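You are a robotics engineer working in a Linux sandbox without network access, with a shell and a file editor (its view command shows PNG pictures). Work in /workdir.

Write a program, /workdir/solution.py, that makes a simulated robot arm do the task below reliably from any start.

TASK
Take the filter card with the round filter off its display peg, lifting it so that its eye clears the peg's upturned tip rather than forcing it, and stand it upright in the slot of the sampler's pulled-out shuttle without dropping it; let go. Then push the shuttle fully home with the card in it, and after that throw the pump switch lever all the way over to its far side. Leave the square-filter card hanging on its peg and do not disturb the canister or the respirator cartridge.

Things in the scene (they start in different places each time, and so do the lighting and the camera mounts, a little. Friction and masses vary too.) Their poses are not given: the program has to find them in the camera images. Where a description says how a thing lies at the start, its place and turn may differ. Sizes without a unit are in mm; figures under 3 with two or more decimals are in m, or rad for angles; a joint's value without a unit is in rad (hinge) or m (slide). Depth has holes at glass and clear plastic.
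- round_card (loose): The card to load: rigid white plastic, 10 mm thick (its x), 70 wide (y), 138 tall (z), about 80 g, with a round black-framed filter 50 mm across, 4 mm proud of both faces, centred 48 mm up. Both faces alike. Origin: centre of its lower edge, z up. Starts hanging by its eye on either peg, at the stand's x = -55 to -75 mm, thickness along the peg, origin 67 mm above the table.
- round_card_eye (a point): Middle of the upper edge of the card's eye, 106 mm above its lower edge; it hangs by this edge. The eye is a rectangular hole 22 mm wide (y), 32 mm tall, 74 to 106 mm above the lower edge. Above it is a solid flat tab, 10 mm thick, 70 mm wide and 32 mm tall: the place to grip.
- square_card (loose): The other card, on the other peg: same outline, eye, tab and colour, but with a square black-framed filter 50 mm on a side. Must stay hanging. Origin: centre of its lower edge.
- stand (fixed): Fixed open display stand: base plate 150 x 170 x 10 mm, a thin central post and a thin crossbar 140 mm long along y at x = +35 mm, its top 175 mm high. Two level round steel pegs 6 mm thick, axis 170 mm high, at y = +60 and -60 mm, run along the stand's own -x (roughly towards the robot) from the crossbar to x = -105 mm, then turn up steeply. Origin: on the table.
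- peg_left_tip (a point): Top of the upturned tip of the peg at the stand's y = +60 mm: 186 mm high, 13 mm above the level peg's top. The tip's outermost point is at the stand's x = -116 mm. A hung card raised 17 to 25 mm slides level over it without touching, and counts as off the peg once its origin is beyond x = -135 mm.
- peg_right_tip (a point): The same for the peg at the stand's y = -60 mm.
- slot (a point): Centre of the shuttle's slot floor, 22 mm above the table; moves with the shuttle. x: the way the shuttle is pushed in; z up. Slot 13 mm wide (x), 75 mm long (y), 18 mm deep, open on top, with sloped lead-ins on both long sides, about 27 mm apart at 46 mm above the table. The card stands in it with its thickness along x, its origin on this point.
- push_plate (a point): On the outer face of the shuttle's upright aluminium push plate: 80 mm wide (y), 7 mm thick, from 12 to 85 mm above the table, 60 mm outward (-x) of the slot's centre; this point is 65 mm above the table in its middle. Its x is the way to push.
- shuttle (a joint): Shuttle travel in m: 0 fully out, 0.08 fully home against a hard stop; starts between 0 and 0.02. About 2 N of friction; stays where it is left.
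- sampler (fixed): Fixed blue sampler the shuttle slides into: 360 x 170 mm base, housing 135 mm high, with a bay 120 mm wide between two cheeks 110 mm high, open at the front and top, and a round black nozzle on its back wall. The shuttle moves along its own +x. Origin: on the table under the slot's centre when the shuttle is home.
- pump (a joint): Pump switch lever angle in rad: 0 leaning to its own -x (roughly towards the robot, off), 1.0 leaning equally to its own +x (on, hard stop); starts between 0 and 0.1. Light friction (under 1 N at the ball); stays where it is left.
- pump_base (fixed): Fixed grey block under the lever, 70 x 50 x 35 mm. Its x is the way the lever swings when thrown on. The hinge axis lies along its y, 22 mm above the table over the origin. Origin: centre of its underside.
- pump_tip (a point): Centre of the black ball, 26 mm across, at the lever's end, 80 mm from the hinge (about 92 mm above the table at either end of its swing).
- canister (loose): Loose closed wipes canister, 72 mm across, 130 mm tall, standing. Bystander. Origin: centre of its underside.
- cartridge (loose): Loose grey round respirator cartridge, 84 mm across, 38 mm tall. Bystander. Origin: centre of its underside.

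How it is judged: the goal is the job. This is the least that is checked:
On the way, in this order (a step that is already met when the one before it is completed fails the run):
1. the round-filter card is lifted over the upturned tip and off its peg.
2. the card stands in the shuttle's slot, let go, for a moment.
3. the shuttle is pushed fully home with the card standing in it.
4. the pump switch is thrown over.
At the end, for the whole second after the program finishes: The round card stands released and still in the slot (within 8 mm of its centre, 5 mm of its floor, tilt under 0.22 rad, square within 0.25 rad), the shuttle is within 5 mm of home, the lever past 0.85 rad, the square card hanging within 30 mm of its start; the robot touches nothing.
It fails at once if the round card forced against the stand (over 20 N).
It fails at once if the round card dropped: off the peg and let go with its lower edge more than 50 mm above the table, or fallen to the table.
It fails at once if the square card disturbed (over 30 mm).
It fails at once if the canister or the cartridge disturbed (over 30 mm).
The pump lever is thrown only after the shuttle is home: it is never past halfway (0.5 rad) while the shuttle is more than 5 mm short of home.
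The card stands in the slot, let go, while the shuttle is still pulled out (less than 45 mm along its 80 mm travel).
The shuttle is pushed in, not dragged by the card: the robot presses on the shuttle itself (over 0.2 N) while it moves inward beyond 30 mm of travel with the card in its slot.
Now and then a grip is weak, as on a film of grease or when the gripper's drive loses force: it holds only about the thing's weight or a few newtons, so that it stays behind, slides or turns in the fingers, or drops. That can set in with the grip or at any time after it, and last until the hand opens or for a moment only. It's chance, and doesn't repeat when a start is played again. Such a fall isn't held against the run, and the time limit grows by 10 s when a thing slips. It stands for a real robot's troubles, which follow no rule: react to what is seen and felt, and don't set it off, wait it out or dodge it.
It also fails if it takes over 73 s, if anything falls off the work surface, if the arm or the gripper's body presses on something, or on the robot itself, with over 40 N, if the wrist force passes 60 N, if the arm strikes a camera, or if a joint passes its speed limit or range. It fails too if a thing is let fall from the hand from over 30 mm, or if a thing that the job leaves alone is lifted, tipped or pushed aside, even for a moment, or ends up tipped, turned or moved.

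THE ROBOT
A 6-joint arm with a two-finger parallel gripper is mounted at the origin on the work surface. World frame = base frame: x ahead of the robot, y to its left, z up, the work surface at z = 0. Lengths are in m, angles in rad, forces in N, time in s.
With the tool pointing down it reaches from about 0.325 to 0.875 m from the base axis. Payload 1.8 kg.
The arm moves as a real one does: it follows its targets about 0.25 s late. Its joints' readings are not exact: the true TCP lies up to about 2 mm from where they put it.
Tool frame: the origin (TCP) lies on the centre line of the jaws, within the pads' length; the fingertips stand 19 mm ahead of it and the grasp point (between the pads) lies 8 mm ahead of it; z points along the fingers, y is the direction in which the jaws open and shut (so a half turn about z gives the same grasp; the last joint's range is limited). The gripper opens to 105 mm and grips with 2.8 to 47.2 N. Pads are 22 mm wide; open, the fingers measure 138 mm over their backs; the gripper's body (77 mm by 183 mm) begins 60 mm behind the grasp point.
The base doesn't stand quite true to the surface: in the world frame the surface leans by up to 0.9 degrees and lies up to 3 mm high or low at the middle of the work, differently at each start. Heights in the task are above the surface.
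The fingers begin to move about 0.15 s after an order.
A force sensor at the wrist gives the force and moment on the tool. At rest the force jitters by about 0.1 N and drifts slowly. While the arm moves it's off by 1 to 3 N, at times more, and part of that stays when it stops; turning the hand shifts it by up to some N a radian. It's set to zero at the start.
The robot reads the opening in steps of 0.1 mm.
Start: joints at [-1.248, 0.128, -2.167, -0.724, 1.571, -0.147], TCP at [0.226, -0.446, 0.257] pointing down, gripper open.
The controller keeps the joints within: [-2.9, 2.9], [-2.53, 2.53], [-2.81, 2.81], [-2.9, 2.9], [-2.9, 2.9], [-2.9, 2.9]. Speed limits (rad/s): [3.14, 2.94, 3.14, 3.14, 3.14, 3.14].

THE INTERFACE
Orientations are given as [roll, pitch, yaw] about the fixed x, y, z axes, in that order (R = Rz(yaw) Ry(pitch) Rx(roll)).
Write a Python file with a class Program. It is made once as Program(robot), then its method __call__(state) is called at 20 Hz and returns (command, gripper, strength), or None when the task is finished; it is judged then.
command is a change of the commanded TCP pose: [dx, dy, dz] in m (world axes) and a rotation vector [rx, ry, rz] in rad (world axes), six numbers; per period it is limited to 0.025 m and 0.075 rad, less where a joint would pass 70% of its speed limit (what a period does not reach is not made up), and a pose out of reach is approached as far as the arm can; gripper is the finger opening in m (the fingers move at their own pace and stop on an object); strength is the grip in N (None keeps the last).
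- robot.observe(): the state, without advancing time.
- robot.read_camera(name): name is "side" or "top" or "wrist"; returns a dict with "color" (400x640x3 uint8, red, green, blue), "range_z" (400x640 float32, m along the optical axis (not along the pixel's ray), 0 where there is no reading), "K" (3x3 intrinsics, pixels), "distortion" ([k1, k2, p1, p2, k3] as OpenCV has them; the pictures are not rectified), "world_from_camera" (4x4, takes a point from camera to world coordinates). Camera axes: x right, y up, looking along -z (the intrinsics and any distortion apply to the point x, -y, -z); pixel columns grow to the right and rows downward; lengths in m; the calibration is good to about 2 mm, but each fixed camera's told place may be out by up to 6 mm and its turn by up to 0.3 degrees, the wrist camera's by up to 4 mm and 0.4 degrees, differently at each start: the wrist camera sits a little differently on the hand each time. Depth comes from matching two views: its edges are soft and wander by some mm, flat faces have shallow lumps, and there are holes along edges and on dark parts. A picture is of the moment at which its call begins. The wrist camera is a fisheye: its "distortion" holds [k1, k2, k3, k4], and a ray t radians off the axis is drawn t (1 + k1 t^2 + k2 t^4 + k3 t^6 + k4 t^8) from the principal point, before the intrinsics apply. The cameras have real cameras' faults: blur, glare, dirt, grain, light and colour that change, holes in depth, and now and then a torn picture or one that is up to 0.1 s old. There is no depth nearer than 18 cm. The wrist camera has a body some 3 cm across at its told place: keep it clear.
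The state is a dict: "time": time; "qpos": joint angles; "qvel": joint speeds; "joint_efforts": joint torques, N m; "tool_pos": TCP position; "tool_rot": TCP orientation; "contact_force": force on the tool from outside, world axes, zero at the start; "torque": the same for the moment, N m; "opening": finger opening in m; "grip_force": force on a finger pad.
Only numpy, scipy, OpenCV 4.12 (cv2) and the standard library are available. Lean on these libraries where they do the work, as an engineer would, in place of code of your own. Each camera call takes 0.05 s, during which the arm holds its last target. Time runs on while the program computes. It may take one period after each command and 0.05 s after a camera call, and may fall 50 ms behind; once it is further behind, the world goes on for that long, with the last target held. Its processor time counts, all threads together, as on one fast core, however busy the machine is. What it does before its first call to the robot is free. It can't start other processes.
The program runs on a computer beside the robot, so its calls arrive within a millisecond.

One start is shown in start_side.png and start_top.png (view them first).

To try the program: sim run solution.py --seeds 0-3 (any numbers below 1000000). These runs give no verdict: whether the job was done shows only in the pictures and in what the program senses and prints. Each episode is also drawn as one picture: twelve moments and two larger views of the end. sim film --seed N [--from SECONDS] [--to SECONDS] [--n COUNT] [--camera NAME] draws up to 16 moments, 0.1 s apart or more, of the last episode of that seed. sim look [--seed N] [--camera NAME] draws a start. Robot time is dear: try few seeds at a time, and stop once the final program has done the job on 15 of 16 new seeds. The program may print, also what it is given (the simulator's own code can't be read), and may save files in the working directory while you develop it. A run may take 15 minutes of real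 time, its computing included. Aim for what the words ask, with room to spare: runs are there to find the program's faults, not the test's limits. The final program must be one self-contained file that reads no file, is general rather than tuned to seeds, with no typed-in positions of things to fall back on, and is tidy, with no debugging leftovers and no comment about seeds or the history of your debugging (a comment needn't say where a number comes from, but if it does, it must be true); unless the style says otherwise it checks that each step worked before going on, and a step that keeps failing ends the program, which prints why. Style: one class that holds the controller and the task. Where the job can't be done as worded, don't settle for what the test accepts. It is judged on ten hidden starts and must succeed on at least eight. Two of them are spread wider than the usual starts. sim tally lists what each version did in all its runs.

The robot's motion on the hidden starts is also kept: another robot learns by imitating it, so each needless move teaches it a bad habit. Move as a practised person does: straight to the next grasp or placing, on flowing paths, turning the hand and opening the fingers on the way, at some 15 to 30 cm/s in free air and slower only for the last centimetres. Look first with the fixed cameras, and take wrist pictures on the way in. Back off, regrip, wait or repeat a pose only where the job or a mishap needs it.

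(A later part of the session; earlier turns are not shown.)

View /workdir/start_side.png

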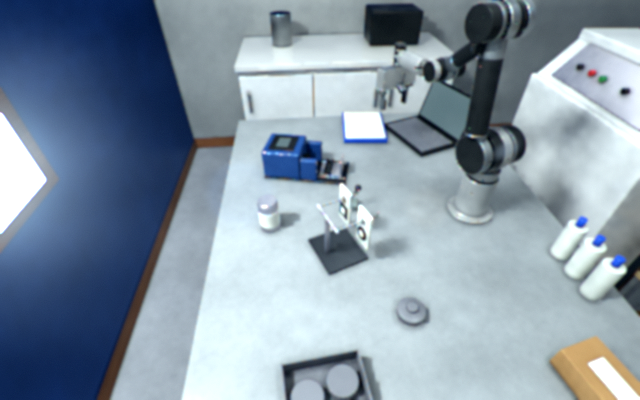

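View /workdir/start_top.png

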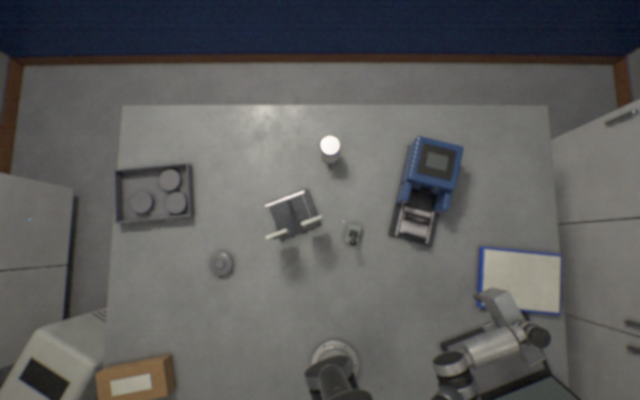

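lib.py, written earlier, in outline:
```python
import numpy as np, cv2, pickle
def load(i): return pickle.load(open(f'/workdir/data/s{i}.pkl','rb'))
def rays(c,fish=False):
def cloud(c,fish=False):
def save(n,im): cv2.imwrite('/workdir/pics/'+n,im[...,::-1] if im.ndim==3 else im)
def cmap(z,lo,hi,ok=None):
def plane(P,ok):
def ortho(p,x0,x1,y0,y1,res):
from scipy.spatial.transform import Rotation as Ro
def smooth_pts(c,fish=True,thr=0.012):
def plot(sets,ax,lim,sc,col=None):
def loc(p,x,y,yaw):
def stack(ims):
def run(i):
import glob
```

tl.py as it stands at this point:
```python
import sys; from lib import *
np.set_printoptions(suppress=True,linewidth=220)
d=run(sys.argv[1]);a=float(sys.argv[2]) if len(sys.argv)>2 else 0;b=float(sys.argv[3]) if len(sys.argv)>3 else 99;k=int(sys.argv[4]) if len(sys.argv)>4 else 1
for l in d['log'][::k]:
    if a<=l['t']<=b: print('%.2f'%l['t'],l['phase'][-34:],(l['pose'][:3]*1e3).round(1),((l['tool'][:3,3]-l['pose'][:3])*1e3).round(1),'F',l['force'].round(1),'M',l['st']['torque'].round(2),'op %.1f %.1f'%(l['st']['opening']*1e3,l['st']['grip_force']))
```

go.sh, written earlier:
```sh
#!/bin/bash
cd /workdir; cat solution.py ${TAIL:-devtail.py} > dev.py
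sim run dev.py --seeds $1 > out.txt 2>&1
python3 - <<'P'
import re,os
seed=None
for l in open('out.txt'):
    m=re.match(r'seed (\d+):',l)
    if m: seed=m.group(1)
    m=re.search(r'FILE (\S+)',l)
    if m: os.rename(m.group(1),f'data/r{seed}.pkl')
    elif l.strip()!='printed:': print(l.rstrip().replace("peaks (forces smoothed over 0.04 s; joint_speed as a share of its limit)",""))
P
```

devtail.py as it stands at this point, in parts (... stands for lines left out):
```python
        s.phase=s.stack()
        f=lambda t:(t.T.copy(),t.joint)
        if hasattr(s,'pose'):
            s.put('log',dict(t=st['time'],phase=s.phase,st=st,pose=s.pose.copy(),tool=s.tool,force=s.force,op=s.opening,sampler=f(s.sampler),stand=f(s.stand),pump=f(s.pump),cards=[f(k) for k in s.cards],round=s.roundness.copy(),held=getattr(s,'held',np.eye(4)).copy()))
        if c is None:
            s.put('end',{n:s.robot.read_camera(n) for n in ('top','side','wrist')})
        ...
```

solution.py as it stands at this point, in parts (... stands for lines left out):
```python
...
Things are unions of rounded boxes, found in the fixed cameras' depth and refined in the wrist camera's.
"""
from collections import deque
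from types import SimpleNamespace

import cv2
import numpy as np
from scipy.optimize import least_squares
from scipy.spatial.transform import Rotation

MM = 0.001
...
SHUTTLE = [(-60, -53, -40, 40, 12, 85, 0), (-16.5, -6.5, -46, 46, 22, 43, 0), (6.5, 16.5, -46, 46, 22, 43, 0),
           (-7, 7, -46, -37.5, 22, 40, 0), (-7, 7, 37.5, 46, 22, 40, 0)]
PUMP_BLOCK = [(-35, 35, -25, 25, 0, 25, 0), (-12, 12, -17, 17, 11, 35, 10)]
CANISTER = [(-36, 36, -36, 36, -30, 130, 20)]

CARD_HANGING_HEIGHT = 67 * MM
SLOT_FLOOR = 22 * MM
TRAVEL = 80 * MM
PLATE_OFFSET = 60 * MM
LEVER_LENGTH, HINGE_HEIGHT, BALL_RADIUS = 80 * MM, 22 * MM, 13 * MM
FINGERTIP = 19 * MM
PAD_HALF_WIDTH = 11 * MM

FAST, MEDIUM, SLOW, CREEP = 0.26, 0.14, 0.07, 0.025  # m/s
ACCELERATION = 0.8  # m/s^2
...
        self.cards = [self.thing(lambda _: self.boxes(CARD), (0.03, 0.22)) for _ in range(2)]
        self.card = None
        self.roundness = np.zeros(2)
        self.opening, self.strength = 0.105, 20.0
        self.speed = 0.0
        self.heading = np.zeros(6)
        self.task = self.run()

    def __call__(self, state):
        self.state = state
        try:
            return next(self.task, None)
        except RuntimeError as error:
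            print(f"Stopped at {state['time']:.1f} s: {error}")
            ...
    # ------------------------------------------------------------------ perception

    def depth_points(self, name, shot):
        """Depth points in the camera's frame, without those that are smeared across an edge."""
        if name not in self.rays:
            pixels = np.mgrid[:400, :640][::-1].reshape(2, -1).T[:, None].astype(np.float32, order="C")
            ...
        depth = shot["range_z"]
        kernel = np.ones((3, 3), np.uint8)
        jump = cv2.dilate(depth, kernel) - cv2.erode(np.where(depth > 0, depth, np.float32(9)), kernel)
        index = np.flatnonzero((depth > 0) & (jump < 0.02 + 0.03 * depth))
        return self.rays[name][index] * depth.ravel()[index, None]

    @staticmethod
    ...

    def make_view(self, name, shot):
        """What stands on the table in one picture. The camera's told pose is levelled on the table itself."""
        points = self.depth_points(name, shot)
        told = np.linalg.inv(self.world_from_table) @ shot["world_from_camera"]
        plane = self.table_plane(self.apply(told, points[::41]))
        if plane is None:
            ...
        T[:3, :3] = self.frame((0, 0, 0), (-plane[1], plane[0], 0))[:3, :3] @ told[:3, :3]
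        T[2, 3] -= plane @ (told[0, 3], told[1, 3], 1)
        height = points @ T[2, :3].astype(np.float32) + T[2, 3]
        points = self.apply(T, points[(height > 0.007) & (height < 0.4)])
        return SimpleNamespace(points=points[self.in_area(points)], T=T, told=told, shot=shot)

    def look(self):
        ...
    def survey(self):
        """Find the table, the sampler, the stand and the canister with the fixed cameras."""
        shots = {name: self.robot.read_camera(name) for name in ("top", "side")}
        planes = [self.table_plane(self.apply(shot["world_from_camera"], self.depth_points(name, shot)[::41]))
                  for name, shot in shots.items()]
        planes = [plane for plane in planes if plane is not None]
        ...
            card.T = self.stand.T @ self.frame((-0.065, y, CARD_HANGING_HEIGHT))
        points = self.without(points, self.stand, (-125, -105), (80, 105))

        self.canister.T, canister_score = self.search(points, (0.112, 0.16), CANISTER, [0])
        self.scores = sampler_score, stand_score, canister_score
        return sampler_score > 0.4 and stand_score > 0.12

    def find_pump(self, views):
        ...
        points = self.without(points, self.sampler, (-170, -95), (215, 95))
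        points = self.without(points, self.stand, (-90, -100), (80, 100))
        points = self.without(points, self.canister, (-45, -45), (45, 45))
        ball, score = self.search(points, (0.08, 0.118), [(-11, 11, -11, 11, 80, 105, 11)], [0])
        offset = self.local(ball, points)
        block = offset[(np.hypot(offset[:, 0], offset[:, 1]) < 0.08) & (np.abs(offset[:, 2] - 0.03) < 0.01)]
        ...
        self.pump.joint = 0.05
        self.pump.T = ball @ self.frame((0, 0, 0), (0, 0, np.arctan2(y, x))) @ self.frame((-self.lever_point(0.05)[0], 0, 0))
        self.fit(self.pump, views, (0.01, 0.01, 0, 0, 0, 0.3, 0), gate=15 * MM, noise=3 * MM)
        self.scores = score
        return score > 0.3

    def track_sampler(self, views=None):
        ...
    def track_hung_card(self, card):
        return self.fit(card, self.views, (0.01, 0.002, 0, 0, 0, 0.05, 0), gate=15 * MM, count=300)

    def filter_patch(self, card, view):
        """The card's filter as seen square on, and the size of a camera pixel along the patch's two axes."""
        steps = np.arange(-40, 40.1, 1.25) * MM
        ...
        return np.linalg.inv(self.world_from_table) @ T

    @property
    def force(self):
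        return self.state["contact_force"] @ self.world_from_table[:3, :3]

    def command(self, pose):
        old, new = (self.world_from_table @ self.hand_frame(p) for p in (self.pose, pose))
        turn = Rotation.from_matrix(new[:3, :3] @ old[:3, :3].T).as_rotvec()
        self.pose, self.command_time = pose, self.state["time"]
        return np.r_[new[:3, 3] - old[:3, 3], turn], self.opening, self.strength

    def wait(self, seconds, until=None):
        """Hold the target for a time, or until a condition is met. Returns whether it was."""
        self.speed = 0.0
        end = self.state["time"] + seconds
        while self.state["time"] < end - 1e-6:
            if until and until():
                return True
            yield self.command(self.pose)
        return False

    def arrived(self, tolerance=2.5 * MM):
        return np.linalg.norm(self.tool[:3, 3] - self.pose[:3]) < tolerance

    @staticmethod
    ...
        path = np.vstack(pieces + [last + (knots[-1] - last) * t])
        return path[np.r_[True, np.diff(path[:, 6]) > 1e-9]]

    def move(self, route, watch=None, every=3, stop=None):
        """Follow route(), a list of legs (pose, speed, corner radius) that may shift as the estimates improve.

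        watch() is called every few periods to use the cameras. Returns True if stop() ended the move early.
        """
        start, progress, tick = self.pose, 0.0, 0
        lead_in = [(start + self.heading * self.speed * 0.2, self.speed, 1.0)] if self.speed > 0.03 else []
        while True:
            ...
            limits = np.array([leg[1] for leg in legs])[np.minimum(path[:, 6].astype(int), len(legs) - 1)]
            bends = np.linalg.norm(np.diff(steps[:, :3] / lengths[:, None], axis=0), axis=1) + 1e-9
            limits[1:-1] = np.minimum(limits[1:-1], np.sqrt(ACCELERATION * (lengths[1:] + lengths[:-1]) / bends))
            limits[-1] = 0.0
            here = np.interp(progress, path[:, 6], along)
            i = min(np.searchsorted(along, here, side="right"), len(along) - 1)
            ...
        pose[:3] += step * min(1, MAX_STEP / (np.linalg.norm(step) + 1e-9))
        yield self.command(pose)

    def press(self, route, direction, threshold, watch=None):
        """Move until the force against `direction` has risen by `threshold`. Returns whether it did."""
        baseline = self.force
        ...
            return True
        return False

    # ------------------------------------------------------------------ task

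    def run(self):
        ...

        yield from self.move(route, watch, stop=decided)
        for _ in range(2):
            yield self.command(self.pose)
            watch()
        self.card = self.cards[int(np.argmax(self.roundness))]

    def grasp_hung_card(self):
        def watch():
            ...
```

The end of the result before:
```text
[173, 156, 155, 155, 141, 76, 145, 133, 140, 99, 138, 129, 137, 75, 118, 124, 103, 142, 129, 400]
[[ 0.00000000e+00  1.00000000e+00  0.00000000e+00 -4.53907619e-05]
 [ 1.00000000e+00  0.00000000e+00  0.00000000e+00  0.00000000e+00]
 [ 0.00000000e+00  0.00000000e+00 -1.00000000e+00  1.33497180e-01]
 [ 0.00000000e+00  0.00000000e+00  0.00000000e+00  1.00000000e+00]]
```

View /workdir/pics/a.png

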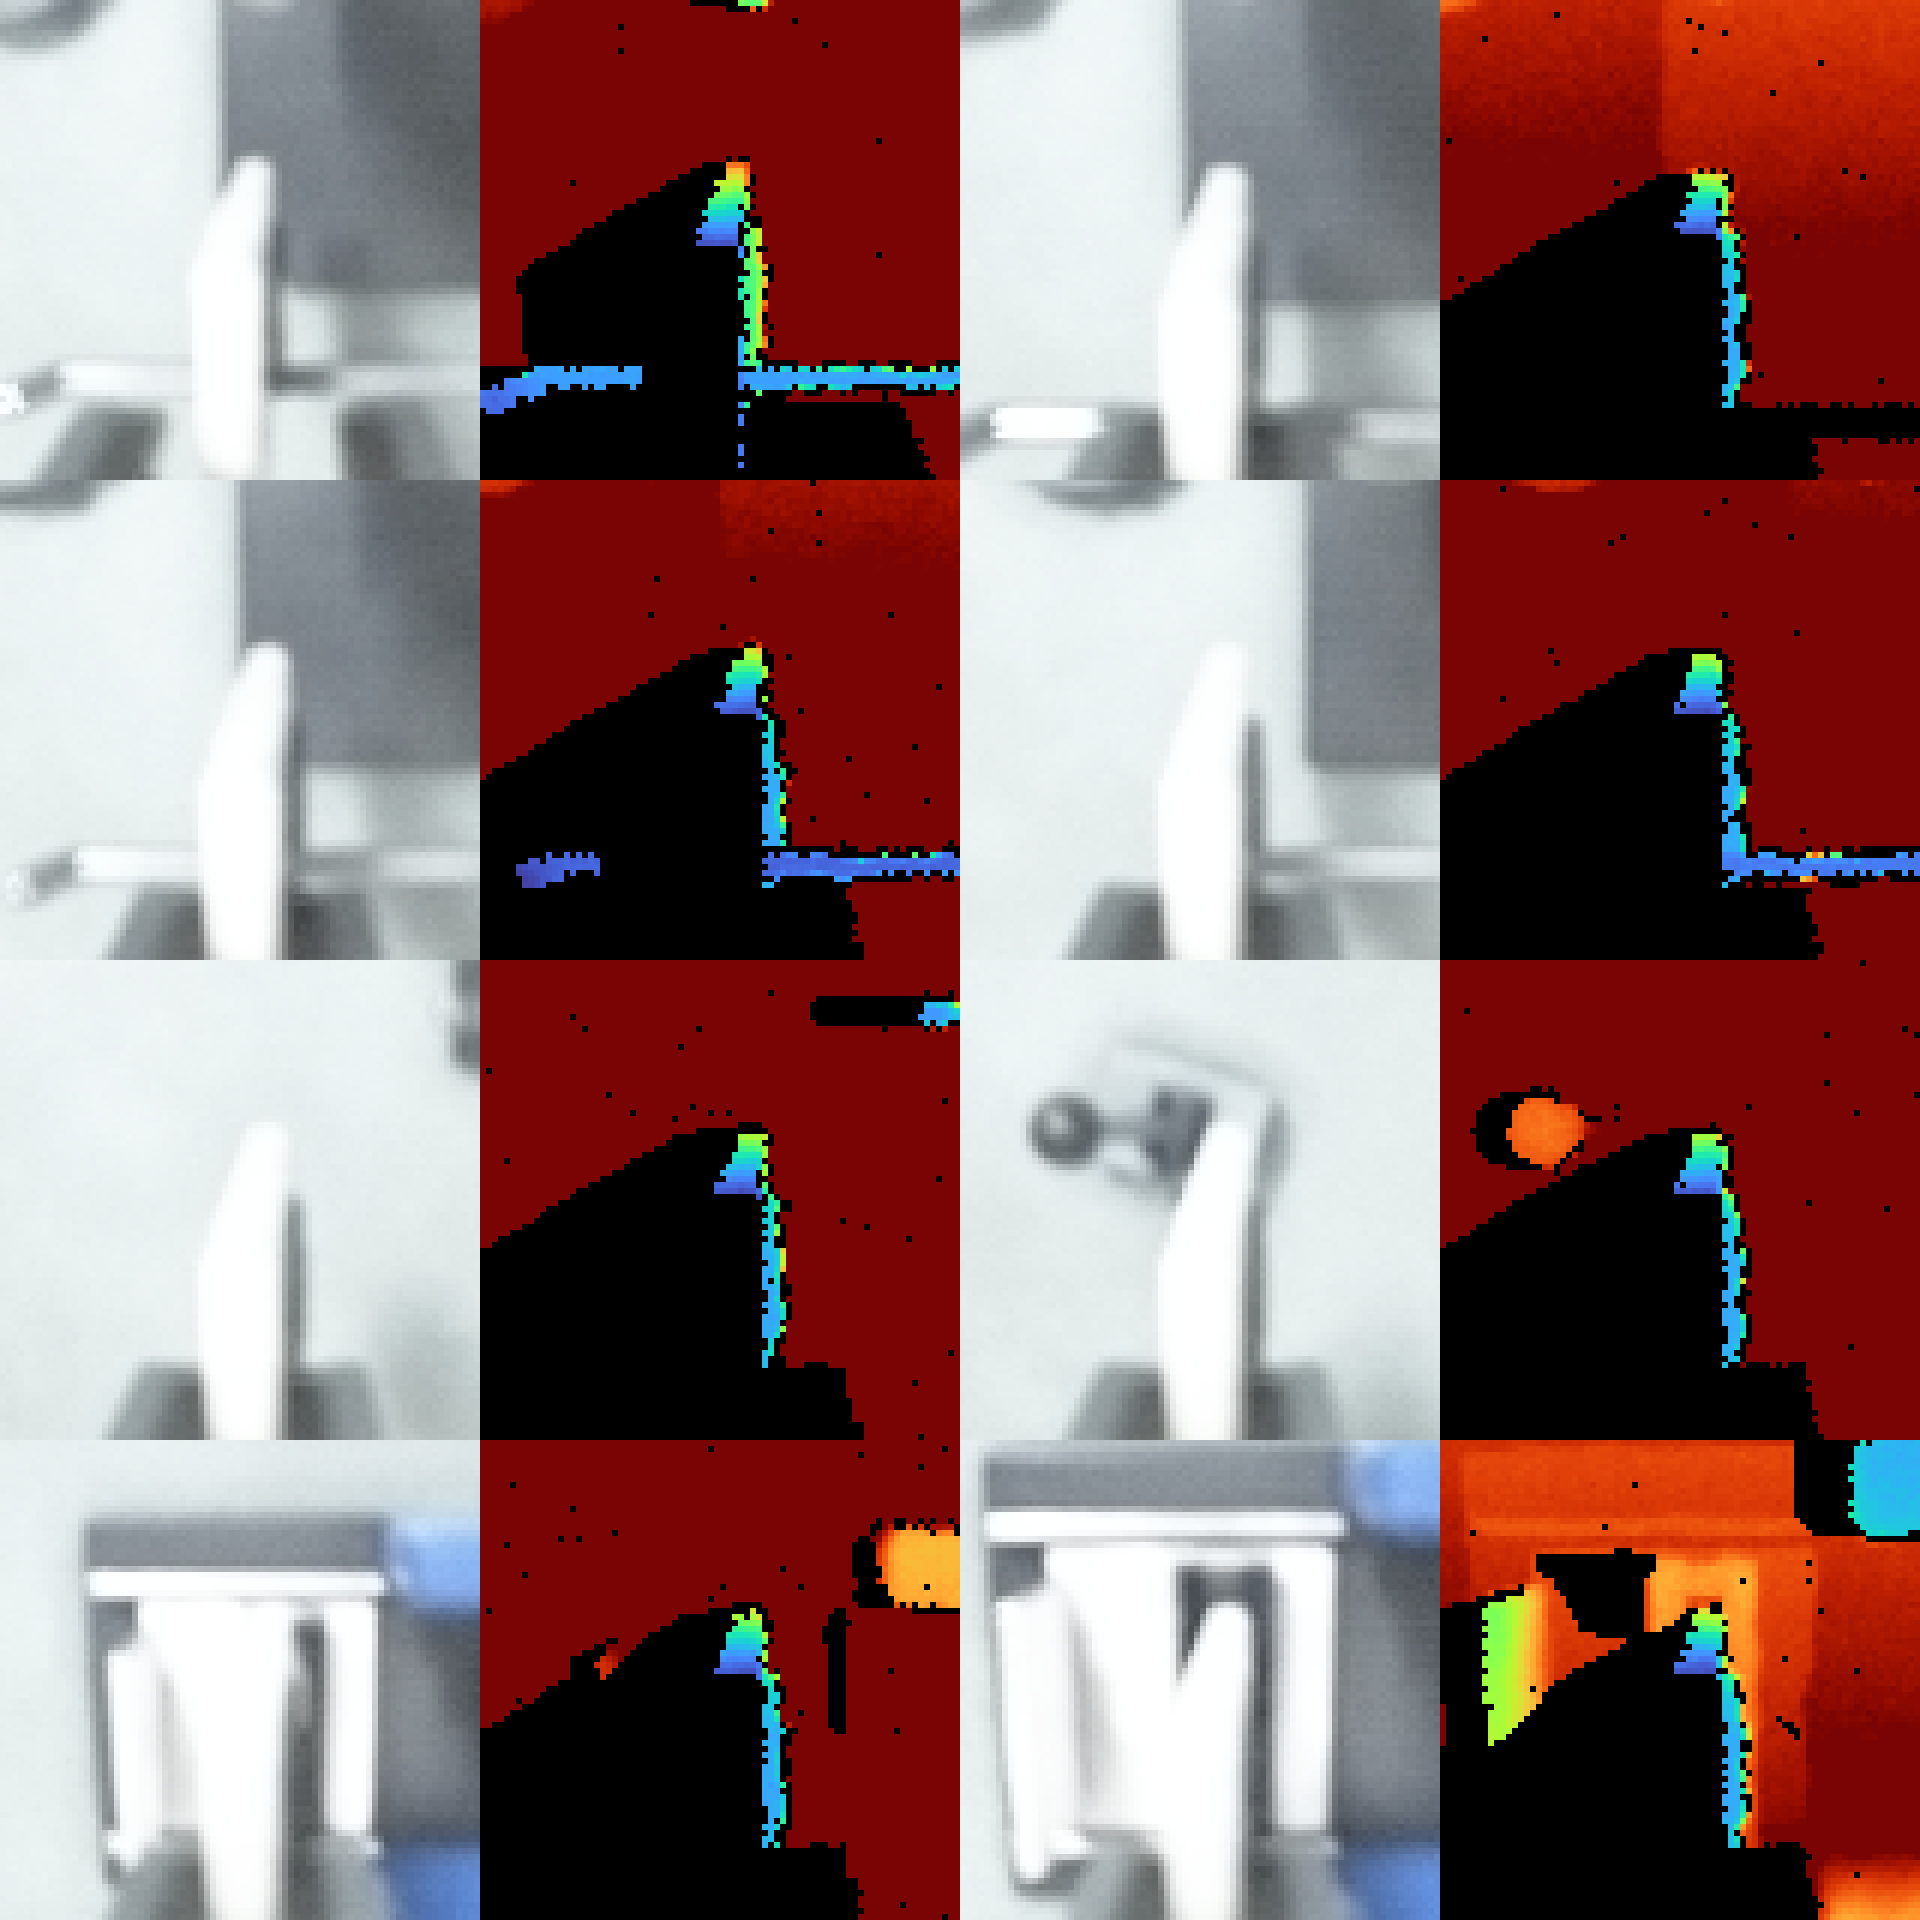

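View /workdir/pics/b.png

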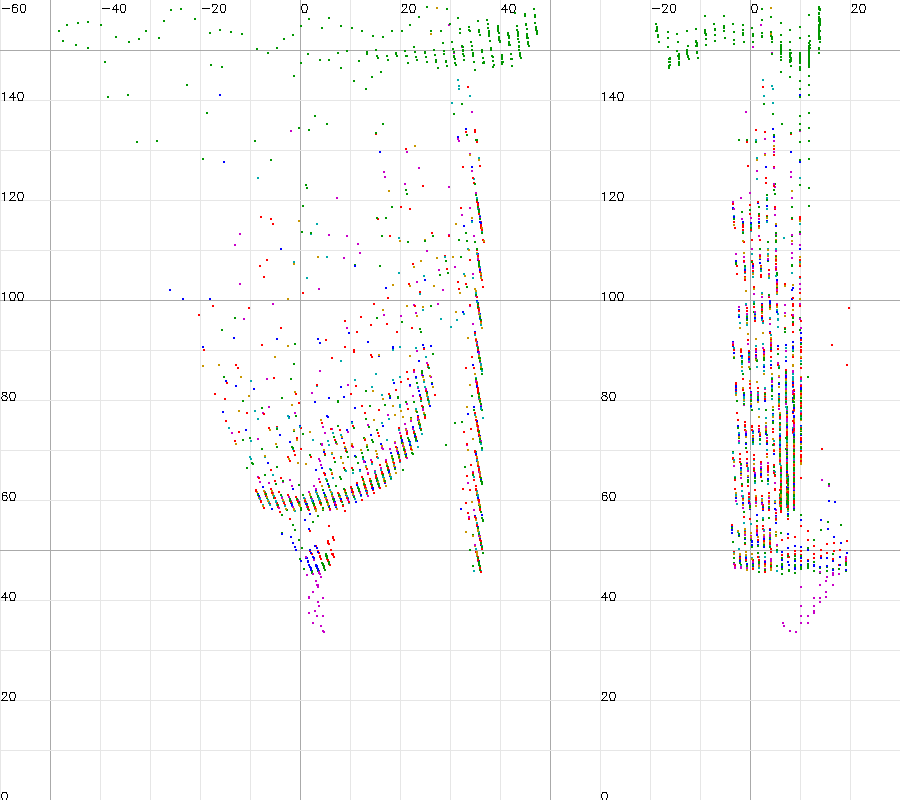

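```bash
cd /workdir; cp solution.py v1.py; python3 - <<'E'
s=open('solution.py').read()
head=s[:s.index("    # ------------------------------------------------------------------ task")]
def rep(a,b,cnt=1):
    global head
    assert a in head,a
    head=head.replace(a,b)
rep("from scipy.spatial.transform","from scipy.spatial import cKDTree\nfrom scipy.spatial.transform")
rep("CANISTER = [(-36, 36, -36, 36, -30, 130, 20)]\n","""CANISTER = [(-36, 36, -36, 36, -30, 130, 20)]
BALL = [(-11, 11, -11, 11, 80, 105, 11)]
STAND_BASE = [(-78, 78, -85, 85, 0, 10, 0)]
SAMPLER_BASE = [(-160, 200, -85, 85, 0, 10, 0), (-160, 35, -61, 61, 0, 22, 0)]
# In the tool frame: the gripper's body, the wrist behind it and the wrist camera.
HAND = [(-39, 39, -92, 92, -130, -52, 0), (-50, 50, -50, 50, -260, -120, 0), (58, 94, -7, 29, -152, -116, 0)]
""")
rep("""CARD_HANGING_HEIGHT = 67 * MM
""","""CARD_HANGING_HEIGHT = 67 * MM
CARD_HALF_WIDTH, FILTER_HEIGHT, FILTER_RADIUS = 35 * MM, 48 * MM, 25 * MM
""")
rep("""FINGERTIP = 19 * MM
PAD_HALF_WIDTH = 11 * MM
""","""FINGERTIP, GRASP_POINT = 19 * MM, 8 * MM  # ahead of the TCP
FINGER_THICKNESS = 10 * MM  # near the tip
WIDE_OPEN, NARROW_OPEN = 0.104, 0.032
PEG_GRIP, CARRY_GRIP, FIRM_GRIP, PUSH_GRIP = 10.0, 20.0, 45.0, 8.0  # N
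""")
rep("""        self.opening, self.strength = 0.105, 20.0
""","""        self.opening, self.strength = NARROW_OPEN, CARRY_GRIP
        self.forces = deque(maxlen=5)
""")
rep("""        self.state = state
        try""","""        self.state = state
        self.forces.append(state["contact_force"])
        try""")
# depth points keep the edge pixels, flagged
rep('''        """Depth points in the camera's frame, without those that are smeared across an edge."""''','''        """Depth points in the camera's frame, and which of them lie clear of any edge."""''')
rep("""        index = np.flatnonzero((depth > 0) & (jump < 0.02 + 0.03 * depth))
        return self.rays[name][index] * depth.ravel()[index, None]""","""        index = np.flatnonzero(depth > 0)
        depth = depth.ravel()[index]
        return self.rays[name][index] * depth[:, None], jump.ravel()[index] < 0.02 + 0.03 * depth""")
rep("        points = self.depth_points(name, shot)\n","        points, clear = self.depth_points(name, shot)\n")
rep("""        points = self.apply(T, points[(height > 0.007) & (height < 0.4)])
        return SimpleNamespace(points=points[self.in_area(points)], T=T, told=told, shot=shot)""","""        raised = (height > 0.007) & (height < 0.4)
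        points = self.apply(T, points[raised])
        return SimpleNamespace(points=points[self.in_area(points) & clear[raised]], all_points=points,
                               T=T, told=told, shot=shot)""")
rep("self.depth_points(name, shot)[::41]","self.depth_points(name, shot)[0][::41]")
rep("[(-11, 11, -11, 11, 80, 105, 11)], [0])","BALL, [0])")
rep("        self.scores = sampler_score, stand_score, canister_score\n","")
rep("canister_score","_")
rep("        self.scores = score\n","")
rep('''    def filter_patch(''','''    def read_joint(self, thing, views, values, moving):
        """Set a thing's joint to the value at which most depth points lie on the boxes that move with it."""
        points = self.local(thing.T, np.vstack([view.points for view in views]))
        points = points[(np.abs(points[:, :2]) < (0.15, 0.04)).all(axis=1) & (np.abs(points[:, 2] - 0.09) < 0.03)]
        counts = [np.sum(self.distance(thing.shape(value)[[moving]], points) < 2 * MM) for value in values]
        if max(counts) < 10:
            return False
        thing.joint = np.average(values, weights=np.array(counts) > 0.9 * max(counts))
        return True

    def track_held_card(self, view):
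        """Update self.held, the card's pose in the tool frame. Returns whether the card was seen."""
        hand = view.told @ self.hand_from_camera_inverse
        self.card.T = hand @ self.held
        seen = self.track_card_edge_on(view) if self.held_by_tab else self.track_card_face_on(view, hand)
        self.held = np.linalg.inv(hand) @ self.card.T
        return seen

    def track_card_edge_on(self, view):
        """Held by its tab, the card shows the camera one long edge and the rim of its filter."""
        points = self.local(self.card.T, view.all_points[view.all_points[:, 2] > 0.05])
        points = points[(np.abs(points - (0, 0, 0.035)) < (0.013, 0.065, 0.07)).all(axis=1)]
        if len(points) < 30:
            return False
        x, y, z = points[self.rng.permutation(len(points))[:160]].T
        side = np.sign(self.local(self.card.T, view.T[:3, 3])[1])
        pivot = 0.125

        def gaps(shift, slide, turn):
            across = np.cos(turn) * (y - shift) + np.sin(turn) * (z - slide - pivot)
            along = np.cos(turn) * (z - slide - pivot) - np.sin(turn) * (y - shift) + pivot
            edge = np.hypot(side * across - CARD_HALF_WIDTH, np.minimum(along, 0))
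            return edge, np.hypot(np.hypot(across, along - FILTER_HEIGHT) - FILTER_RADIUS, np.minimum(along - FILTER_HEIGHT, 0))

        def misfit(change):
            return np.r_[np.sqrt(np.log1p((np.minimum(*gaps(*change)) / (0.8 * MM)) ** 2)), change / (0.003, 0.005, 0.03)]

        grid = np.mgrid[-9:10:3, -27:19:3, -8:9].reshape(3, -1) * np.array([[MM], [MM], [0.03]])
        cost = np.minimum(np.minimum(*gaps(*grid[:, :, None].astype(np.float32))) / (3 * MM), 1).sum(axis=1)
        cost += np.linalg.norm(grid.T / (0.003, 0.005, 0.03), axis=1)
        shift, slide, turn = least_squares(misfit, grid[:, np.argmin(cost)], x_scale=(MM, MM, 0.01), max_nfev=12).x
        on_edge, on_rim = (gap < 1.5 * MM for gap in gaps(shift, slide, turn))
        if on_edge.sum() < 20:
            return False
        if on_rim.sum() < 12:
            slide = min(slide, 0)
        self.card.T = (self.card.T @ self.frame((np.median(x[on_edge]), shift, slide + pivot), (turn, 0, 0))
                       @ self.frame((0, 0, -pivot)))
        return True

    def track_card_face_on(self, view, hand):
        """Held by its two long edges, the card shows a face and may have swung about the jaws' axis."""
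        pads = hand @ self.frame((0, 0, GRASP_POINT))
        starts = [pads @ self.frame((0, 0, 0), (0, swing, 0)) @ np.linalg.inv(pads) @ self.card.T
                  for swing in (0, -0.15, 0.15, -0.3, 0.3, -0.5, 0.5, -0.7, 0.7)]
        points = view.points[view.points[:, 2] > 0.05]
        points = points[np.linalg.norm(points - pads[:3, 3], axis=1) < 0.15]
        card = self.thing(self.card.shape, (0.05, 0.4))
        card.T = max(starts, key=lambda T: np.sum(self.distance(card.shape(0), self.local(T, points)) < 4 * MM))
        if self.fit(card, [view], (0.005, 0.002, 0.002, 0.005, 0.1, 0.005, 0), noise=MM) < 80:
            return False
        self.card.T = card.T
        return True

    def card_is_at(self, starts, freedom):
        """Whether the recent pictures show the card close to one of the given poses."""
        best = 0
        for start in starts:
            card = self.thing(self.card.shape, (0.05, 0.22))
            card.T = start
            count = self.fit(card, self.views, freedom, count=200) / len(self.views)
            if count > best:
                best, found = count, card.T
        if best > 60:
            self.card.T = found
        return best > 60

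    def card_in_slot(self):
        slot = self.slot_frame()
        if not self.card_is_at([slot @ self.frame((0, 0, 0), (0, lean, 0)) for lean in (0, -0.13, 0.13)],
                               (0.002, 0.003, 0.002, 0.02, 0.1, 0.03, 0)):
            return False
        offset = self.local(slot, self.card.T[:3, 3])
        return self.card.T[2, 2] > np.cos(0.22) and np.hypot(*offset[:2]) < 8 * MM and abs(offset[2]) < 7 * MM

    def card_on_peg(self):
        starts = [self.stand.T @ self.frame((x, self.peg_y, CARD_HANGING_HEIGHT)) for x in np.arange(-0.105, -0.04, 0.015)]
        return self.card_is_at(starts, (0.01, 0.004, 0, 0, 0, 0.1, 0))

    def known_solids(self):
        return [(self.sampler.T, np.vstack([self.sampler.shape(self.sampler.joint), self.boxes(SAMPLER_BASE)])),
                (self.stand.T, self.boxes(STAND + STAND_BASE)), (self.other_card.T, self.boxes(CARD))]

    def obstacle_points(self, solids):
        """Points that fill the given solids, and what else the fixed cameras saw standing on the table."""
        points = np.vstack([view.points[view.points[:, 2] > 0.02] for view in self.fixed_views])
        points = self.without(points, self.sampler, (-175, -100), (215, 100))
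        points = self.without(points, self.stand, (-130, -115), (85, 115))
        clouds = [self.without(points, self.pump, (-65, -40), (50, 40))]
        for T, boxes in solids:
            for box in boxes:
                half = box[3:6] + box[6]
                axes = [np.linspace(-h, h, int(2 * h / 0.015) + 2) for h in half]
                clouds.append(self.apply(T, np.stack(np.meshgrid(*axes), axis=-1).reshape(-1, 3) + box[:3]))
        return np.vstack(clouds)

    def locate_loose_card(self):
        """Find the card among the points that no known thing accounts for, whichever way it lies."""
        points = np.vstack([view.points for view in self.views])
        points = points[np.linalg.norm(points[:, :2] - self.card.T[:2, 3], axis=1) < 0.35]
        for T, boxes in self.known_solids() + [(self.pump.T, self.pump.shape(self.pump.joint))]:
            points = points[self.distance(boxes, self.local(T, points)) > 6 * MM]
        points = points[np.isinf(cKDTree(self.obstacle_points([])).query(points, distance_upper_bound=0.012)[0])]
        cells = tuple(((points[:, :2] - AREA[0]) / GRID).astype(int).T)
        seen = np.zeros(np.round((AREA[1] - AREA[0]) / GRID).astype(int) + 1, np.uint8)
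        seen[cells] = 1
        labels = cv2.connectedComponents(seen)[1][cells]
        best = 0
        for label in np.flatnonzero(np.bincount(labels) > 100 * len(self.views)):
            face = points[labels == label]
            for _ in range(4):
                centre = face.mean(axis=0)
                axes = np.linalg.svd(face - centre, full_matrices=False)[2]
                off_plane = np.abs((face - centre) @ axes[2])
                face = face[off_plane < max(4 * MM, np.percentile(off_plane, 85))]
            middle, size, angle = cv2.minAreaRect(((face - centre) @ axes[:2].T).astype(np.float32))
            if not (0.09 < max(size) < 0.165 and 0.04 < min(size) < 0.095):
                continue
            angle = np.radians(angle) + (np.pi / 2 if size[1] > size[0] else 0)
            length = np.array([np.cos(angle), np.sin(angle)]) @ axes[:2]
            normal = axes[2] * np.sign(axes[2] @ (self.views[-1].T[:3, 3] - centre))
            own = [SimpleNamespace(points=face, T=self.views[-1].T)]
            for up in (length, -length):
                card = self.thing(self.card.shape, (0, 0.3))
                card.T[:3] = np.c_[normal, np.cross(up, normal), up, centre + middle @ axes[:2] - 0.069 * up - 0.006 * normal]
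                count = self.fit(card, own, (0.005, 0.003, 0.005, 0.03, 0.05, 0.05, 0), gate=0.02, noise=MM, count=1000)
                if count > max(best, 0.5 * len(face)):
                    best, found = count, card.T
        if best:
            self.card.T = found
        return best > 0

    def filter_patch(''')
rep('''    @property
    def force(self):
        return self.state["contact_force"] @ self.world_from_table[:3, :3]
''','''    def force_guard(self, direction, threshold):
        """A test of whether the force against `direction` has risen by `threshold` since now."""
        baseline = np.median(self.forces, axis=0)
        return lambda: (baseline - self.forces[-1]) @ direction > threshold

    def clearance(self, hand, opening, obstacles):
        """The smallest gap between the hand, at a given tool frame, and any of the points."""
        inner = opening / 2 / MM
        fingers = [(-11, 11, inner, inner + 17, -52, 19, 0), (-11, 11, -inner - 17, -inner, -52, 19, 0)]
        near = self.local(hand, obstacles)
        near = near[(np.abs(near[:, :2]) < 0.14).all(axis=1) & (near[:, 2] < 0.06)]
        return self.distance(self.boxes(HAND + fingers), near).min(initial=0.04)

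    def reachable(self, pose):
        wrist = self.apply(self.hand_frame(pose), (0, 0, -0.2))
        last_joint = np.arctan2(wrist[1], wrist[0]) - 0.15 - pose[5]
        return 0.32 < np.hypot(*wrist[:2]) < 0.86 and abs(last_joint) < 2.7
''')
rep('''    def wait(self, seconds, until=None):
        """Hold the target for a time, or until a condition is met. Returns whether it was."""''','''    def wait(self, seconds, until=None, watch=None):
        """Hold the target for a time, or until a condition is met. Returns whether it was."""''')
rep('''            yield self.command(self.pose)
        return False
''','''            yield self.command(self.pose)
            if watch:
                watch()
        return False
''')
rep("every=3, stop=None):","every=3, stop=None, through=False):")
rep("""Returns True if stop() ended the move early.
""","""Returns True if stop() ended the move early.
        With `through` the hand does not brake at the end, and the next move takes over its speed.
""")
rep("limits[-1] = 0.0","limits[-1] *= through")
rep("""                self.speed = 0.0
                yield self.command(target[:6])""","""                self.speed *= through
                yield self.command(target[:6])""")
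head=head[:head.index("    def press(")]
task='''    def press(self, route, touching):
        """Follow a route until touching() is true, and then press no further. Returns whether it became so."""
        if (yield from self.move(route, stop=touching)) or (yield from self.wait(0.45, touching)):
            yield from self.yield_to_contact()
            return True
        return False

    def rise(self, height, watch=None):
        """Go straight up, and hand over to the next move only once the lagging arm is well on its way."""
        goal, enough = self.pose + (0, 0, height, 0, 0, 0), self.tool[2, 3] + 0.4 * height
        yield from self.move(lambda: [(goal, MEDIUM, 0)], watch)
        yield from self.wait(0.6, lambda: self.tool[2, 3] > enough)

    def grip(self, strength, width):
        """Close the fingers. Returns whether they stopped on something of the given width."""
        self.opening, self.strength = 0.0, strength
        yield from self.wait(1.2, lambda: self.state["opening"] < width / 2 or (
            self.state["opening"] < width + 3 * MM and self.state["grip_force"] > 0.5 * strength))
        return abs(self.state["opening"] - width) < 3 * MM

    def release(self, opening):
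        gripped = self.state["opening"]
        self.opening = opening
        yield from self.wait(1.0, lambda: self.state["opening"] > gripped + 8 * MM)

    def push_to_stop(self, route):
        """Push with the back of a weakly held finger, which gives way at a hard stop. Returns whether it did."""
        self.strength = PUSH_GRIP
        return (yield from self.press(route, lambda: self.state["opening"] < self.opening - 2 * MM))

    # ------------------------------------------------------------------ task

    def run(self):
        if not any(self.survey() for _ in range(4)):
            raise RuntimeError("the fixed cameras do not show the sampler and the stand")
        self.pump_found = self.find_pump(self.fixed_views)
        self.hand_from_camera_inverse = np.linalg.inv(self.robot.read_camera("wrist")["world_from_camera"]) @ self.world_from_table @ self.tool
        self.pose, self.command_time = self.hand_pose(self.tool), np.inf
        yield from self.choose_card()

        step = self.take_from_peg
        for _ in range(14):
            step = yield from step()
            if step is None:
                return
        raise RuntimeError(f"too many mishaps; {step.__name__.replace('_', ' ')} is still to do")

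    # Each step below checks its own result and returns the step that follows from it.

    def choose_card(self):
        """Head for the front of the stand, looking on the way, until it is plain which filter is round."""
        def watch():
            view = self.look()
            if view is None:
                return
            if np.linalg.norm(view.T[:2, 3] - self.stand.T[:2, 3]) > 0.42:
                self.track_sampler([view])
                return
            self.track_stand()
            for i, card in enumerate(self.cards):
                self.track_hung_card(card)
                self.roundness[i] += self.judge_filter(card, view)

        def decided():
            return abs(self.roundness[0] - self.roundness[1]) > 0.7

        for viewpoint in ((-0.19, -0.08, 0.265), (-0.22, 0.0, 0.23), (-0.22, -0.15, 0.23)):
            def route():
                return [(self.pose_at(self.stand, viewpoint, np.pi / 2), FAST, 0)]

            if (yield from self.move(route, watch, stop=decided)) or (yield from self.wait(0.8, decided, watch)):
                break
        if abs(self.roundness[0] - self.roundness[1]) < 0.3:
            raise RuntimeError("cannot tell the round filter from the square one")
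        index = int(np.argmax(self.roundness))
        self.card, self.other_card, self.peg_y = self.cards[index], self.cards[1 - index], (-0.06, 0.06)[index]

    def holding(self, card_frame):
        """The hand pose that puts the held card at a given frame."""
        return self.hand_pose(card_frame @ np.linalg.inv(self.held))

    def card_gone(self):
        return self.state["opening"] < (5 * MM if self.held_by_tab else 60 * MM)

    def take_from_peg(self):
        def watch():
            if self.look():
                self.track_stand()
                self.track_hung_card(self.card)

        def grip_pose(above):
            x, y, _ = self.local(self.stand.T, self.card.T[:3, 3])
            return self.pose_at(self.stand, (x, y, CARD_HANGING_HEIGHT + 0.113 + FINGERTIP + above), np.pi / 2)

        self.opening = NARROW_OPEN
        if np.linalg.norm(self.pose[:2] - grip_pose(0)[:2]) > 8 * MM:
            yield from self.move(lambda: [(grip_pose(0.06), FAST, 0.035), (grip_pose(0.03), 0.1, 0)], watch, through=True)
        if (yield from self.move(lambda: [(grip_pose(0), SLOW, 0)], stop=self.force_guard((0, 0, -1), 6))):
            return self.find_card
        yield from self.wait(0.6, lambda: self.arrived(8 * MM))
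        if not (yield from self.grip(PEG_GRIP, 10 * MM)):
            return self.find_card
        self.held, self.held_by_tab = np.eye(4), True
        self.held[:3, :3] = [[0, 1, 0], [1, 0, 0], [0, 0, -1]]
        self.held[:3, 3] = self.local(self.tool, self.card.T[:3, 3]) * (1, 0, 1)
        return (yield from self.unhook())

    def unhook(self):
        """Raise the gripped card and draw it level over the peg's tip, watching that it keeps up with the hand."""
        grip_height, slid = self.tool[2, 3], 0.0

        def watch():
            nonlocal slid
            view = self.look()
            if view and self.track_held_card(view):
                hand = view.told @ self.hand_from_camera_inverse
                slid = (hand[2, 3] - grip_height) - (self.card.T[2, 3] - CARD_HANGING_HEIGHT)
                self.slid = slid

        def along_peg():
            return self.local(self.stand.T, (self.tool @ self.held)[:3, 3])[0]

        def moved_along(x):
            return self.pose + np.r_[self.stand.T[:3, 0] * (x - self.local(self.stand.T, self.pose[:3])[0]), 0, 0, 0]

        start = along_peg()
        yield from self.rise(0.021, watch)
        snagged = self.force_guard(-self.stand.T[:3, 0], 5)
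        out = moved_along(-0.138)

        def trouble():
            return self.card_gone() or snagged() or (slid > 5 * MM and along_peg() > -0.092)

        if not (yield from self.move(lambda: [(out, 0.08, 0)], watch, every=2, stop=trouble, through=True)):
            return self.stand_in_slot
        yield from self.yield_to_contact()
        if self.card_gone():
            return self.find_card
        back = moved_along(min(start, max(along_peg(), -0.09)))
        yield from self.move(lambda: [(back, SLOW, 0)])
        yield from self.wait(0.4, watch=watch)
        down = self.pose - (0, 0, np.clip(self.card.T[2, 3] - CARD_HANGING_HEIGHT - 2 * MM, 0, 0.021), 0, 0, 0)
        yield from self.move(lambda: [(down, SLOW, 0)])
        yield from self.wait(0.5, self.arrived)
        yield from self.release(NARROW_OPEN)
        self.card.T = self.stand.T @ self.frame((along_peg(), self.peg_y, CARD_HANGING_HEIGHT))
        self.views.clear()
        return self.take_from_peg

    def slot_frame(self):
        return self.sampler.T @ self.frame((self.sampler.joint - TRAVEL, 0, SLOT_FLOOR))

    def stand_in_slot(self):
        """Carry the card over the slot, lower it until it stands on the floor, and let go."""
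        first_grip, recent = self.held.copy(), deque(maxlen=3)
        facing = 0 if self.held_by_tab else self.placing_turn
        aim = 0.0

        def watch():
            view = self.look()
            if view is None:
                return
            if self.track_held_card(view):
                recent.append(self.held[:3, 3].copy())
                if np.ptp(recent, axis=0).max() < 3 * MM:
                    self.held[:3, 3] = np.mean(recent, axis=0)
                if np.linalg.norm(self.held[:3, 3] - first_grip[:3, 3]) > 6 * MM:
                    self.strength = FIRM_GRIP
            if np.linalg.norm(view.T[:2, 3] - self.slot_frame()[:2, 3]) < 0.3:
                self.track_sampler()

        def above_slot(height):
            return self.holding(self.slot_frame() @ self.frame((0.5 * MM, aim, height), (0, 0, facing)))

        def lined_up():
            error = self.local(self.hand_frame(above_slot(0)) @ self.held, (self.tool @ self.held)[:3, 3])
            return self.card_gone() or (np.abs(error) < (3 * MM, 1.2 * MM, 0.05)).all()

        def carry_route():
            legs = [(above_slot(CARRY_HEIGHT - SLOT_FLOOR), FAST, 0.06), (above_slot(0.032), MEDIUM, 0)]
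            if self.held_by_tab:
                corners = [(-0.168, self.peg_y - 0.015, CARRY_HEIGHT)] + [(-0.172, -0.09, CARRY_HEIGHT)] * (self.peg_y > 0)
                legs[:0] = [(self.pose_at(self.stand, np.add(corner, (0, 0, first_grip[2, 3])), np.pi / 2), FAST, 0.08)
                            for corner in corners]
            return legs

        self.strength = CARRY_GRIP if self.held_by_tab else FIRM_GRIP
        yield from self.move(carry_route, watch, stop=self.card_gone)
        for retry in (3 * MM, -3 * MM, 6 * MM, -6 * MM, None):
            yield from self.wait(0.8, lined_up, watch)
            if self.card_gone():
                return self.find_card
            self.strength = min(self.strength, CARRY_GRIP)
            touching = self.force_guard((0, 0, -1), 3.5)
            yield from self.press(lambda: [(above_slot(0.005), 0.04, 0.001), (above_slot(-0.002), 0.015, 0)],
                                  lambda: touching() or self.card_gone())
            if self.card_gone():
                return self.find_card
            watch()
            if (self.tool @ self.held)[2, 3] < SLOT_FLOOR + 7 * MM:
                break
            if retry is None:
                raise RuntimeError("the card does not go into the slot")
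            yield from self.rise(0.012)
            yield from self.wait(0.3, watch=watch)
            aim = retry
            yield from self.move(lambda: [(above_slot(0.028), SLOW, 0)], stop=self.card_gone)
        yield from self.release(WIDE_OPEN)
        yield from self.rise(0.045 if self.held_by_tab else 0.07)
        return self.push_shuttle

    def find_card(self):
        """Look for a card that is not where it should be, from above the place where it was last seen."""
        yield from self.yield_to_contact()
        self.opening, self.strength = NARROW_OPEN if self.state["opening"] < 0.05 else WIDE_OPEN, CARRY_GRIP
        if self.tool[2, 3] < 0.25:
            yield from self.rise(0.265 - self.pose[2])
        last = self.card.T[:3, 3].copy()
        for dx, dy in ((-0.1, -0.06), (-0.03, -0.15), (-0.1, 0.05)):
            pose = np.r_[last[0] + dx, last[1] + dy, 0.27, 0, 0, np.pi / 2]
            pose[:2] *= max(1, 0.35 / np.hypot(*pose[:2]))
            yield from self.move(lambda: [(pose, FAST, 0)])
            yield from self.wait(0.4)
            self.views.clear()
            yield from self.wait(0.25, watch=self.look)
            if not self.views:
                continue
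            if self.card_on_peg():
                return self.take_from_peg
            self.read_joint(self.sampler, self.views, np.arange(0, TRAVEL, 2 * MM), len(SAMPLER))
            if self.card_in_slot():
                return self.push_shuttle
            if self.locate_loose_card():
                return self.pick_up_card
        raise RuntimeError("the card is lost from sight")

    def plan_pick_up(self):
        """A grip across the card's width, slanted so that the hand can both pick it up and stand it in the slot."""
        obstacles = self.obstacle_points(self.known_solids() + [(self.pump.T, self.pump.shape(self.pump.joint))])
        options = []
        for slant, height, side, turn in product((0.8, 0.6, 1.0, 0.35, 1.25, 1.55), (0.12, 0.095), (1, -1), (0, np.pi)):
            approach = np.array([-np.cos(slant), 0, -np.sin(slant)])
            grip = np.eye(4)
            grip[:3] = np.c_[np.cross((0, side, 0), approach), (0, side, 0), approach, (0, 0, height) - GRASP_POINT * approach]
            pick = self.card.T @ grip
            if pick[2, 2] > -0.55:
                continue
            lowest = self.apply(pick, list(product((-0.011, 0.011), (-0.055, 0.055), [FINGERTIP])))[:, 2].min()
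            lift = max(0, 2 * MM - lowest)
            pick[2, 3] += lift
            place = self.slot_frame() @ self.frame((0, 0, 0), (0, 0, turn)) @ np.linalg.inv(self.card.T) @ pick
            poses = self.hand_pose(pick), self.hand_pose(place)
            if all(self.reachable(pose) for pose in poses):
                gap = min(self.clearance(hand, 0.09, obstacles) for hand in (pick, place))
                effort = abs(poses[0][5] - self.pose[5]) + abs(poses[1][5] - poses[0][5]) + 5 * abs(slant - 0.8)
                options.append((min(gap, 0.015) - 0.0005 * effort, gap, poses[0], turn, lift > 0))
        best = max(options, key=lambda option: option[0], default=(0, 0))
        if best[1] < 3 * MM:
            raise RuntimeError("the fallen card lies where the hand cannot get at it")
        return best[2:]

    def pick_up_card(self):
        pose, self.placing_turn, near_table = self.plan_pick_up()
        grip = np.linalg.inv(self.card.T) @ self.hand_frame(pose)
        self.opening = 0.09

        def above(height):
            return self.hand_pose(self.card.T @ grip) + (0, 0, height, 0, 0, 0)

        def watch():
            if self.look():
                self.fit(self.card, self.views, (0, 0.002, 0.002, 0.02, 0, 0, 0), noise=MM)

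        self.card.heights = (0, 0.3)
        yield from self.move(lambda: [(above(max(0.2 - pose[2], 0.06)), FAST, 0.05), (above(0.02), MEDIUM, 0)], watch)
        yield from self.wait(0.8, lambda: self.arrived(4 * MM))
        route = [(above(0.005), 0.04, 0.001), (above(-0.005 * near_table), 0.008, 0)]
        if (yield from self.press(lambda: route, self.force_guard((0, 0, -1), 4))):
            yield self.command(self.pose + (0, 0, 1.5 * MM, 0, 0, 0))
        if not (yield from self.grip(FIRM_GRIP, 2 * CARD_HALF_WIDTH)):
            yield from self.release(0.09)
            return self.find_card
        self.held, self.held_by_tab = np.linalg.inv(self.tool) @ self.card.T, False
        self.held[:3, :3] = np.linalg.inv(grip)[:3, :3]
        self.held[1, 3] = 0
        yield from self.rise(0.27 - self.pose[2])
        return self.find_card if self.card_gone() else self.stand_in_slot

    def push_shuttle(self):
        """Push the plate with the back of one finger; the open jaws keep the hand's body well away from the card."""
        def finger_at(travel, height=0.065):
            x = travel - TRAVEL - PLATE_OFFSET - WIDE_OPEN / 2 - FINGER_THICKNESS
            return self.pose_at(self.sampler, (x, 0, height + FINGERTIP), np.pi / 2)

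        self.opening = WIDE_OPEN
        self.views.clear()
        top = self.pose[2] - FINGERTIP
        yield from self.move(lambda: [(finger_at(self.sampler.joint + 0.07, top), FAST, 0.03),
                                      (finger_at(self.sampler.joint - 0.022, max(top - 0.03, 0.15)), FAST, 0.03),
                                      (finger_at(self.sampler.joint - 0.022, 0.125), MEDIUM, 0)], self.look, every=2, through=True)
        self.look()
        if not (self.views and self.card_in_slot()):
            return self.find_card
        self.read_joint(self.sampler, self.views, np.arange(0, TRAVEL, 2 * MM), len(SAMPLER))
        start = self.sampler.joint
        yield from self.move(lambda: [(finger_at(start - 0.018), MEDIUM, 0.015), (finger_at(start - 0.008), SLOW, 0)],
                             through=True)
        yield from self.push_to_stop(lambda: [(finger_at(start + 0.006), 0.04, 0.001), (finger_at(TRAVEL - 0.004), 0.08, 0.001),
                                              (finger_at(TRAVEL + 0.014), CREEP, 0)])
        self.views.clear()
        away = [(finger_at(TRAVEL - 0.02, 0.075), MEDIUM, 0.015), (finger_at(TRAVEL - 0.035, 0.15), FAST, 0)]
        yield from self.move(lambda: away, through=True)
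        return self.throw_lever

    def plan_lever_push(self):
        """The least turned and tilted hand that clears the pump's neighbours, as finger_at(x, height)."""
        obstacles = self.obstacle_points(self.known_solids() + [(self.slot_frame(), self.boxes(CARD))])

        def planner(turn, tilt):
            hand = self.frame((0, 0, 0), (tilt, 0, 0)) @ self.hand_frame((0, 0, 0, 0, 0, np.pi / 2 + turn))
            hand = hand @ self.frame((0, -NARROW_OPEN / 2 - FINGER_THICKNESS - BALL_RADIUS, 0.009 - FINGERTIP))
            return lambda x, height: self.hand_pose(self.pump.T @ self.frame((x, 0, height)) @ hand)

        best = (-1, None)
        for turn, tilt in sorted(product((0, 0.3, -0.3, 0.6, -0.6), (0, 0.25, -0.25, 0.5, -0.5)), key=np.linalg.norm):
            finger_at = planner(turn, tilt)
            poses = [finger_at(x, 0.092) for x in (-0.06, -0.005, 0.05)]
            gap = min(self.clearance(self.hand_frame(pose), NARROW_OPEN, obstacles) for pose in poses)
            if gap > best[0] + 2 * MM and self.reachable(poses[0]):
                best = gap, finger_at
                self.plan = turn, tilt, gap
            if best[0] > 0.018:
                break
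        if best[0] < 4 * MM:
            raise RuntimeError("the hand cannot get at the pump lever without touching a neighbour")
        return best[1]

    def throw_lever(self):
        if not self.pump_found:
            raise RuntimeError("the pump switch was not found")
        finger_at = self.plan_lever_push()
        self.opening = NARROW_OPEN
        height = self.lever_point(1)[2]
        seen = []

        def ball():
            return self.lever_point(self.pump.joint)[0]

        def watch():
            view = self.look()
            if view:
                seen.append(view)
                self.track_pump()

        lift = self.pose.copy()
        lift[2] = max(lift[2], 0.2)
        yield from self.move(lambda: [(lift, FAST, 0.04), (finger_at(ball() - 0.022, 0.19), FAST, 0.05),
                                      (finger_at(ball() - 0.02, 0.13), MEDIUM, 0)], watch, through=True)
        if self.read_joint(self.sampler, seen[:6], np.arange(0.04, 0.09, MM), len(SAMPLER)) and self.sampler.joint < TRAVEL - 4 * MM:
            yield from self.rise(0.08)
            return self.push_shuttle
        self.travel_seen = self.sampler.joint
        far = self.lever_point(1)[0]
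        yield from self.move(lambda: [(finger_at(ball() - 0.016, height), MEDIUM, 0.015), (finger_at(ball() - 0.006, height), SLOW, 0)], through=True)
        yield from self.push_to_stop(lambda: [(finger_at(far - 0.004, height), 0.08, 0.001), (finger_at(far + 0.016, height), CREEP, 0)])
        yield from self.move(lambda: [(finger_at(far - 0.02, height + 0.008), MEDIUM, 0.015), (finger_at(far - 0.03, 0.16), FAST, 0)])
        self.views.clear()
        yield from self.wait(0.4, watch=self.look)
        if self.views and self.read_joint(self.pump, list(self.views)[-2:], np.arange(0, 1.15, 0.02), len(PUMP_BLOCK)) and self.pump.joint > 0.9:
            return None
        return self.throw_lever
'''
head=head.replace("from types import","from itertools import product\nfrom types import").replace("SLOT_FLOOR = 22","CARRY_HEIGHT = 145 * MM  # of the card's lower edge\nSLOT_FLOOR = 22")
open('solution.py','w').write(head+task)
s=open('devtail.py').read()
s=s.replace("force=s.force,","force=st['contact_force'],extra={k:getattr(s,k,None) for k in ('slid','plan','travel_seen','strength')},")
open('devtail.py','w').write(s)
E
cat > summ.py <<'E'
import sys; from lib import *
np.set_printoptions(suppress=True,linewidth=220)
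for sd in sys.argv[1:]:
    d=run(sd);L=d['log'];ph=[];last=None
    for l in L:
        p=l['phase'].split('/'); p='unhook' if 'unhook' in p else p[0]
        if p!=last: ph.append([p,l['t'],[]]);last=p
        ph[-1][2].append(l)
    print('seed',sd,'round',L[-1]['round'].round(2),'plan',np.round(L[-1]['extra']['plan'] or 0,3),'travel',np.round(L[-1]['extra']['travel_seen'] or 0,4),'lever',round(L[-1]['pump'][1],2),'end',round(L[-1]['t'],1))
    o=[]
    for p,t,ls in ph:
        F=np.array([l['force'] for l in ls]);x='%s@%.1f F%.0f'%(p[:10],t,np.linalg.norm(F-np.median(F,axis=0),axis=1).max())
        if p=='unhook':
            v=[l['extra']['slid']*1e3 for l in ls if l['extra']['slid'] is not None]
            if v: x+=' slid[%.1f,%.1f]'%(min(v),max(v))
            h0=ls[0]['held']
        if p=='stand_in_slot':
            H=np.array([l['held'][:3,3] for l in ls])*1e3;k=[l for l in ls if 'press' in l['phase']]
            if k: x+=' held0 %s at %s sd %s z %.1f'%((h0[:3,3]*1e3).round(1),(k[0]['held'][:3,3]*1e3).round(1),H.std(0).round(1),(k[-1]['tool']@k[-1]['held'])[2,3]*1e3)
        o.append(x)
    print('    ',' | '.join(o))
E
./go.sh 0; python3 summ.py 0; python3 tl.py 0 10 99 2 | cut -c1-170
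```

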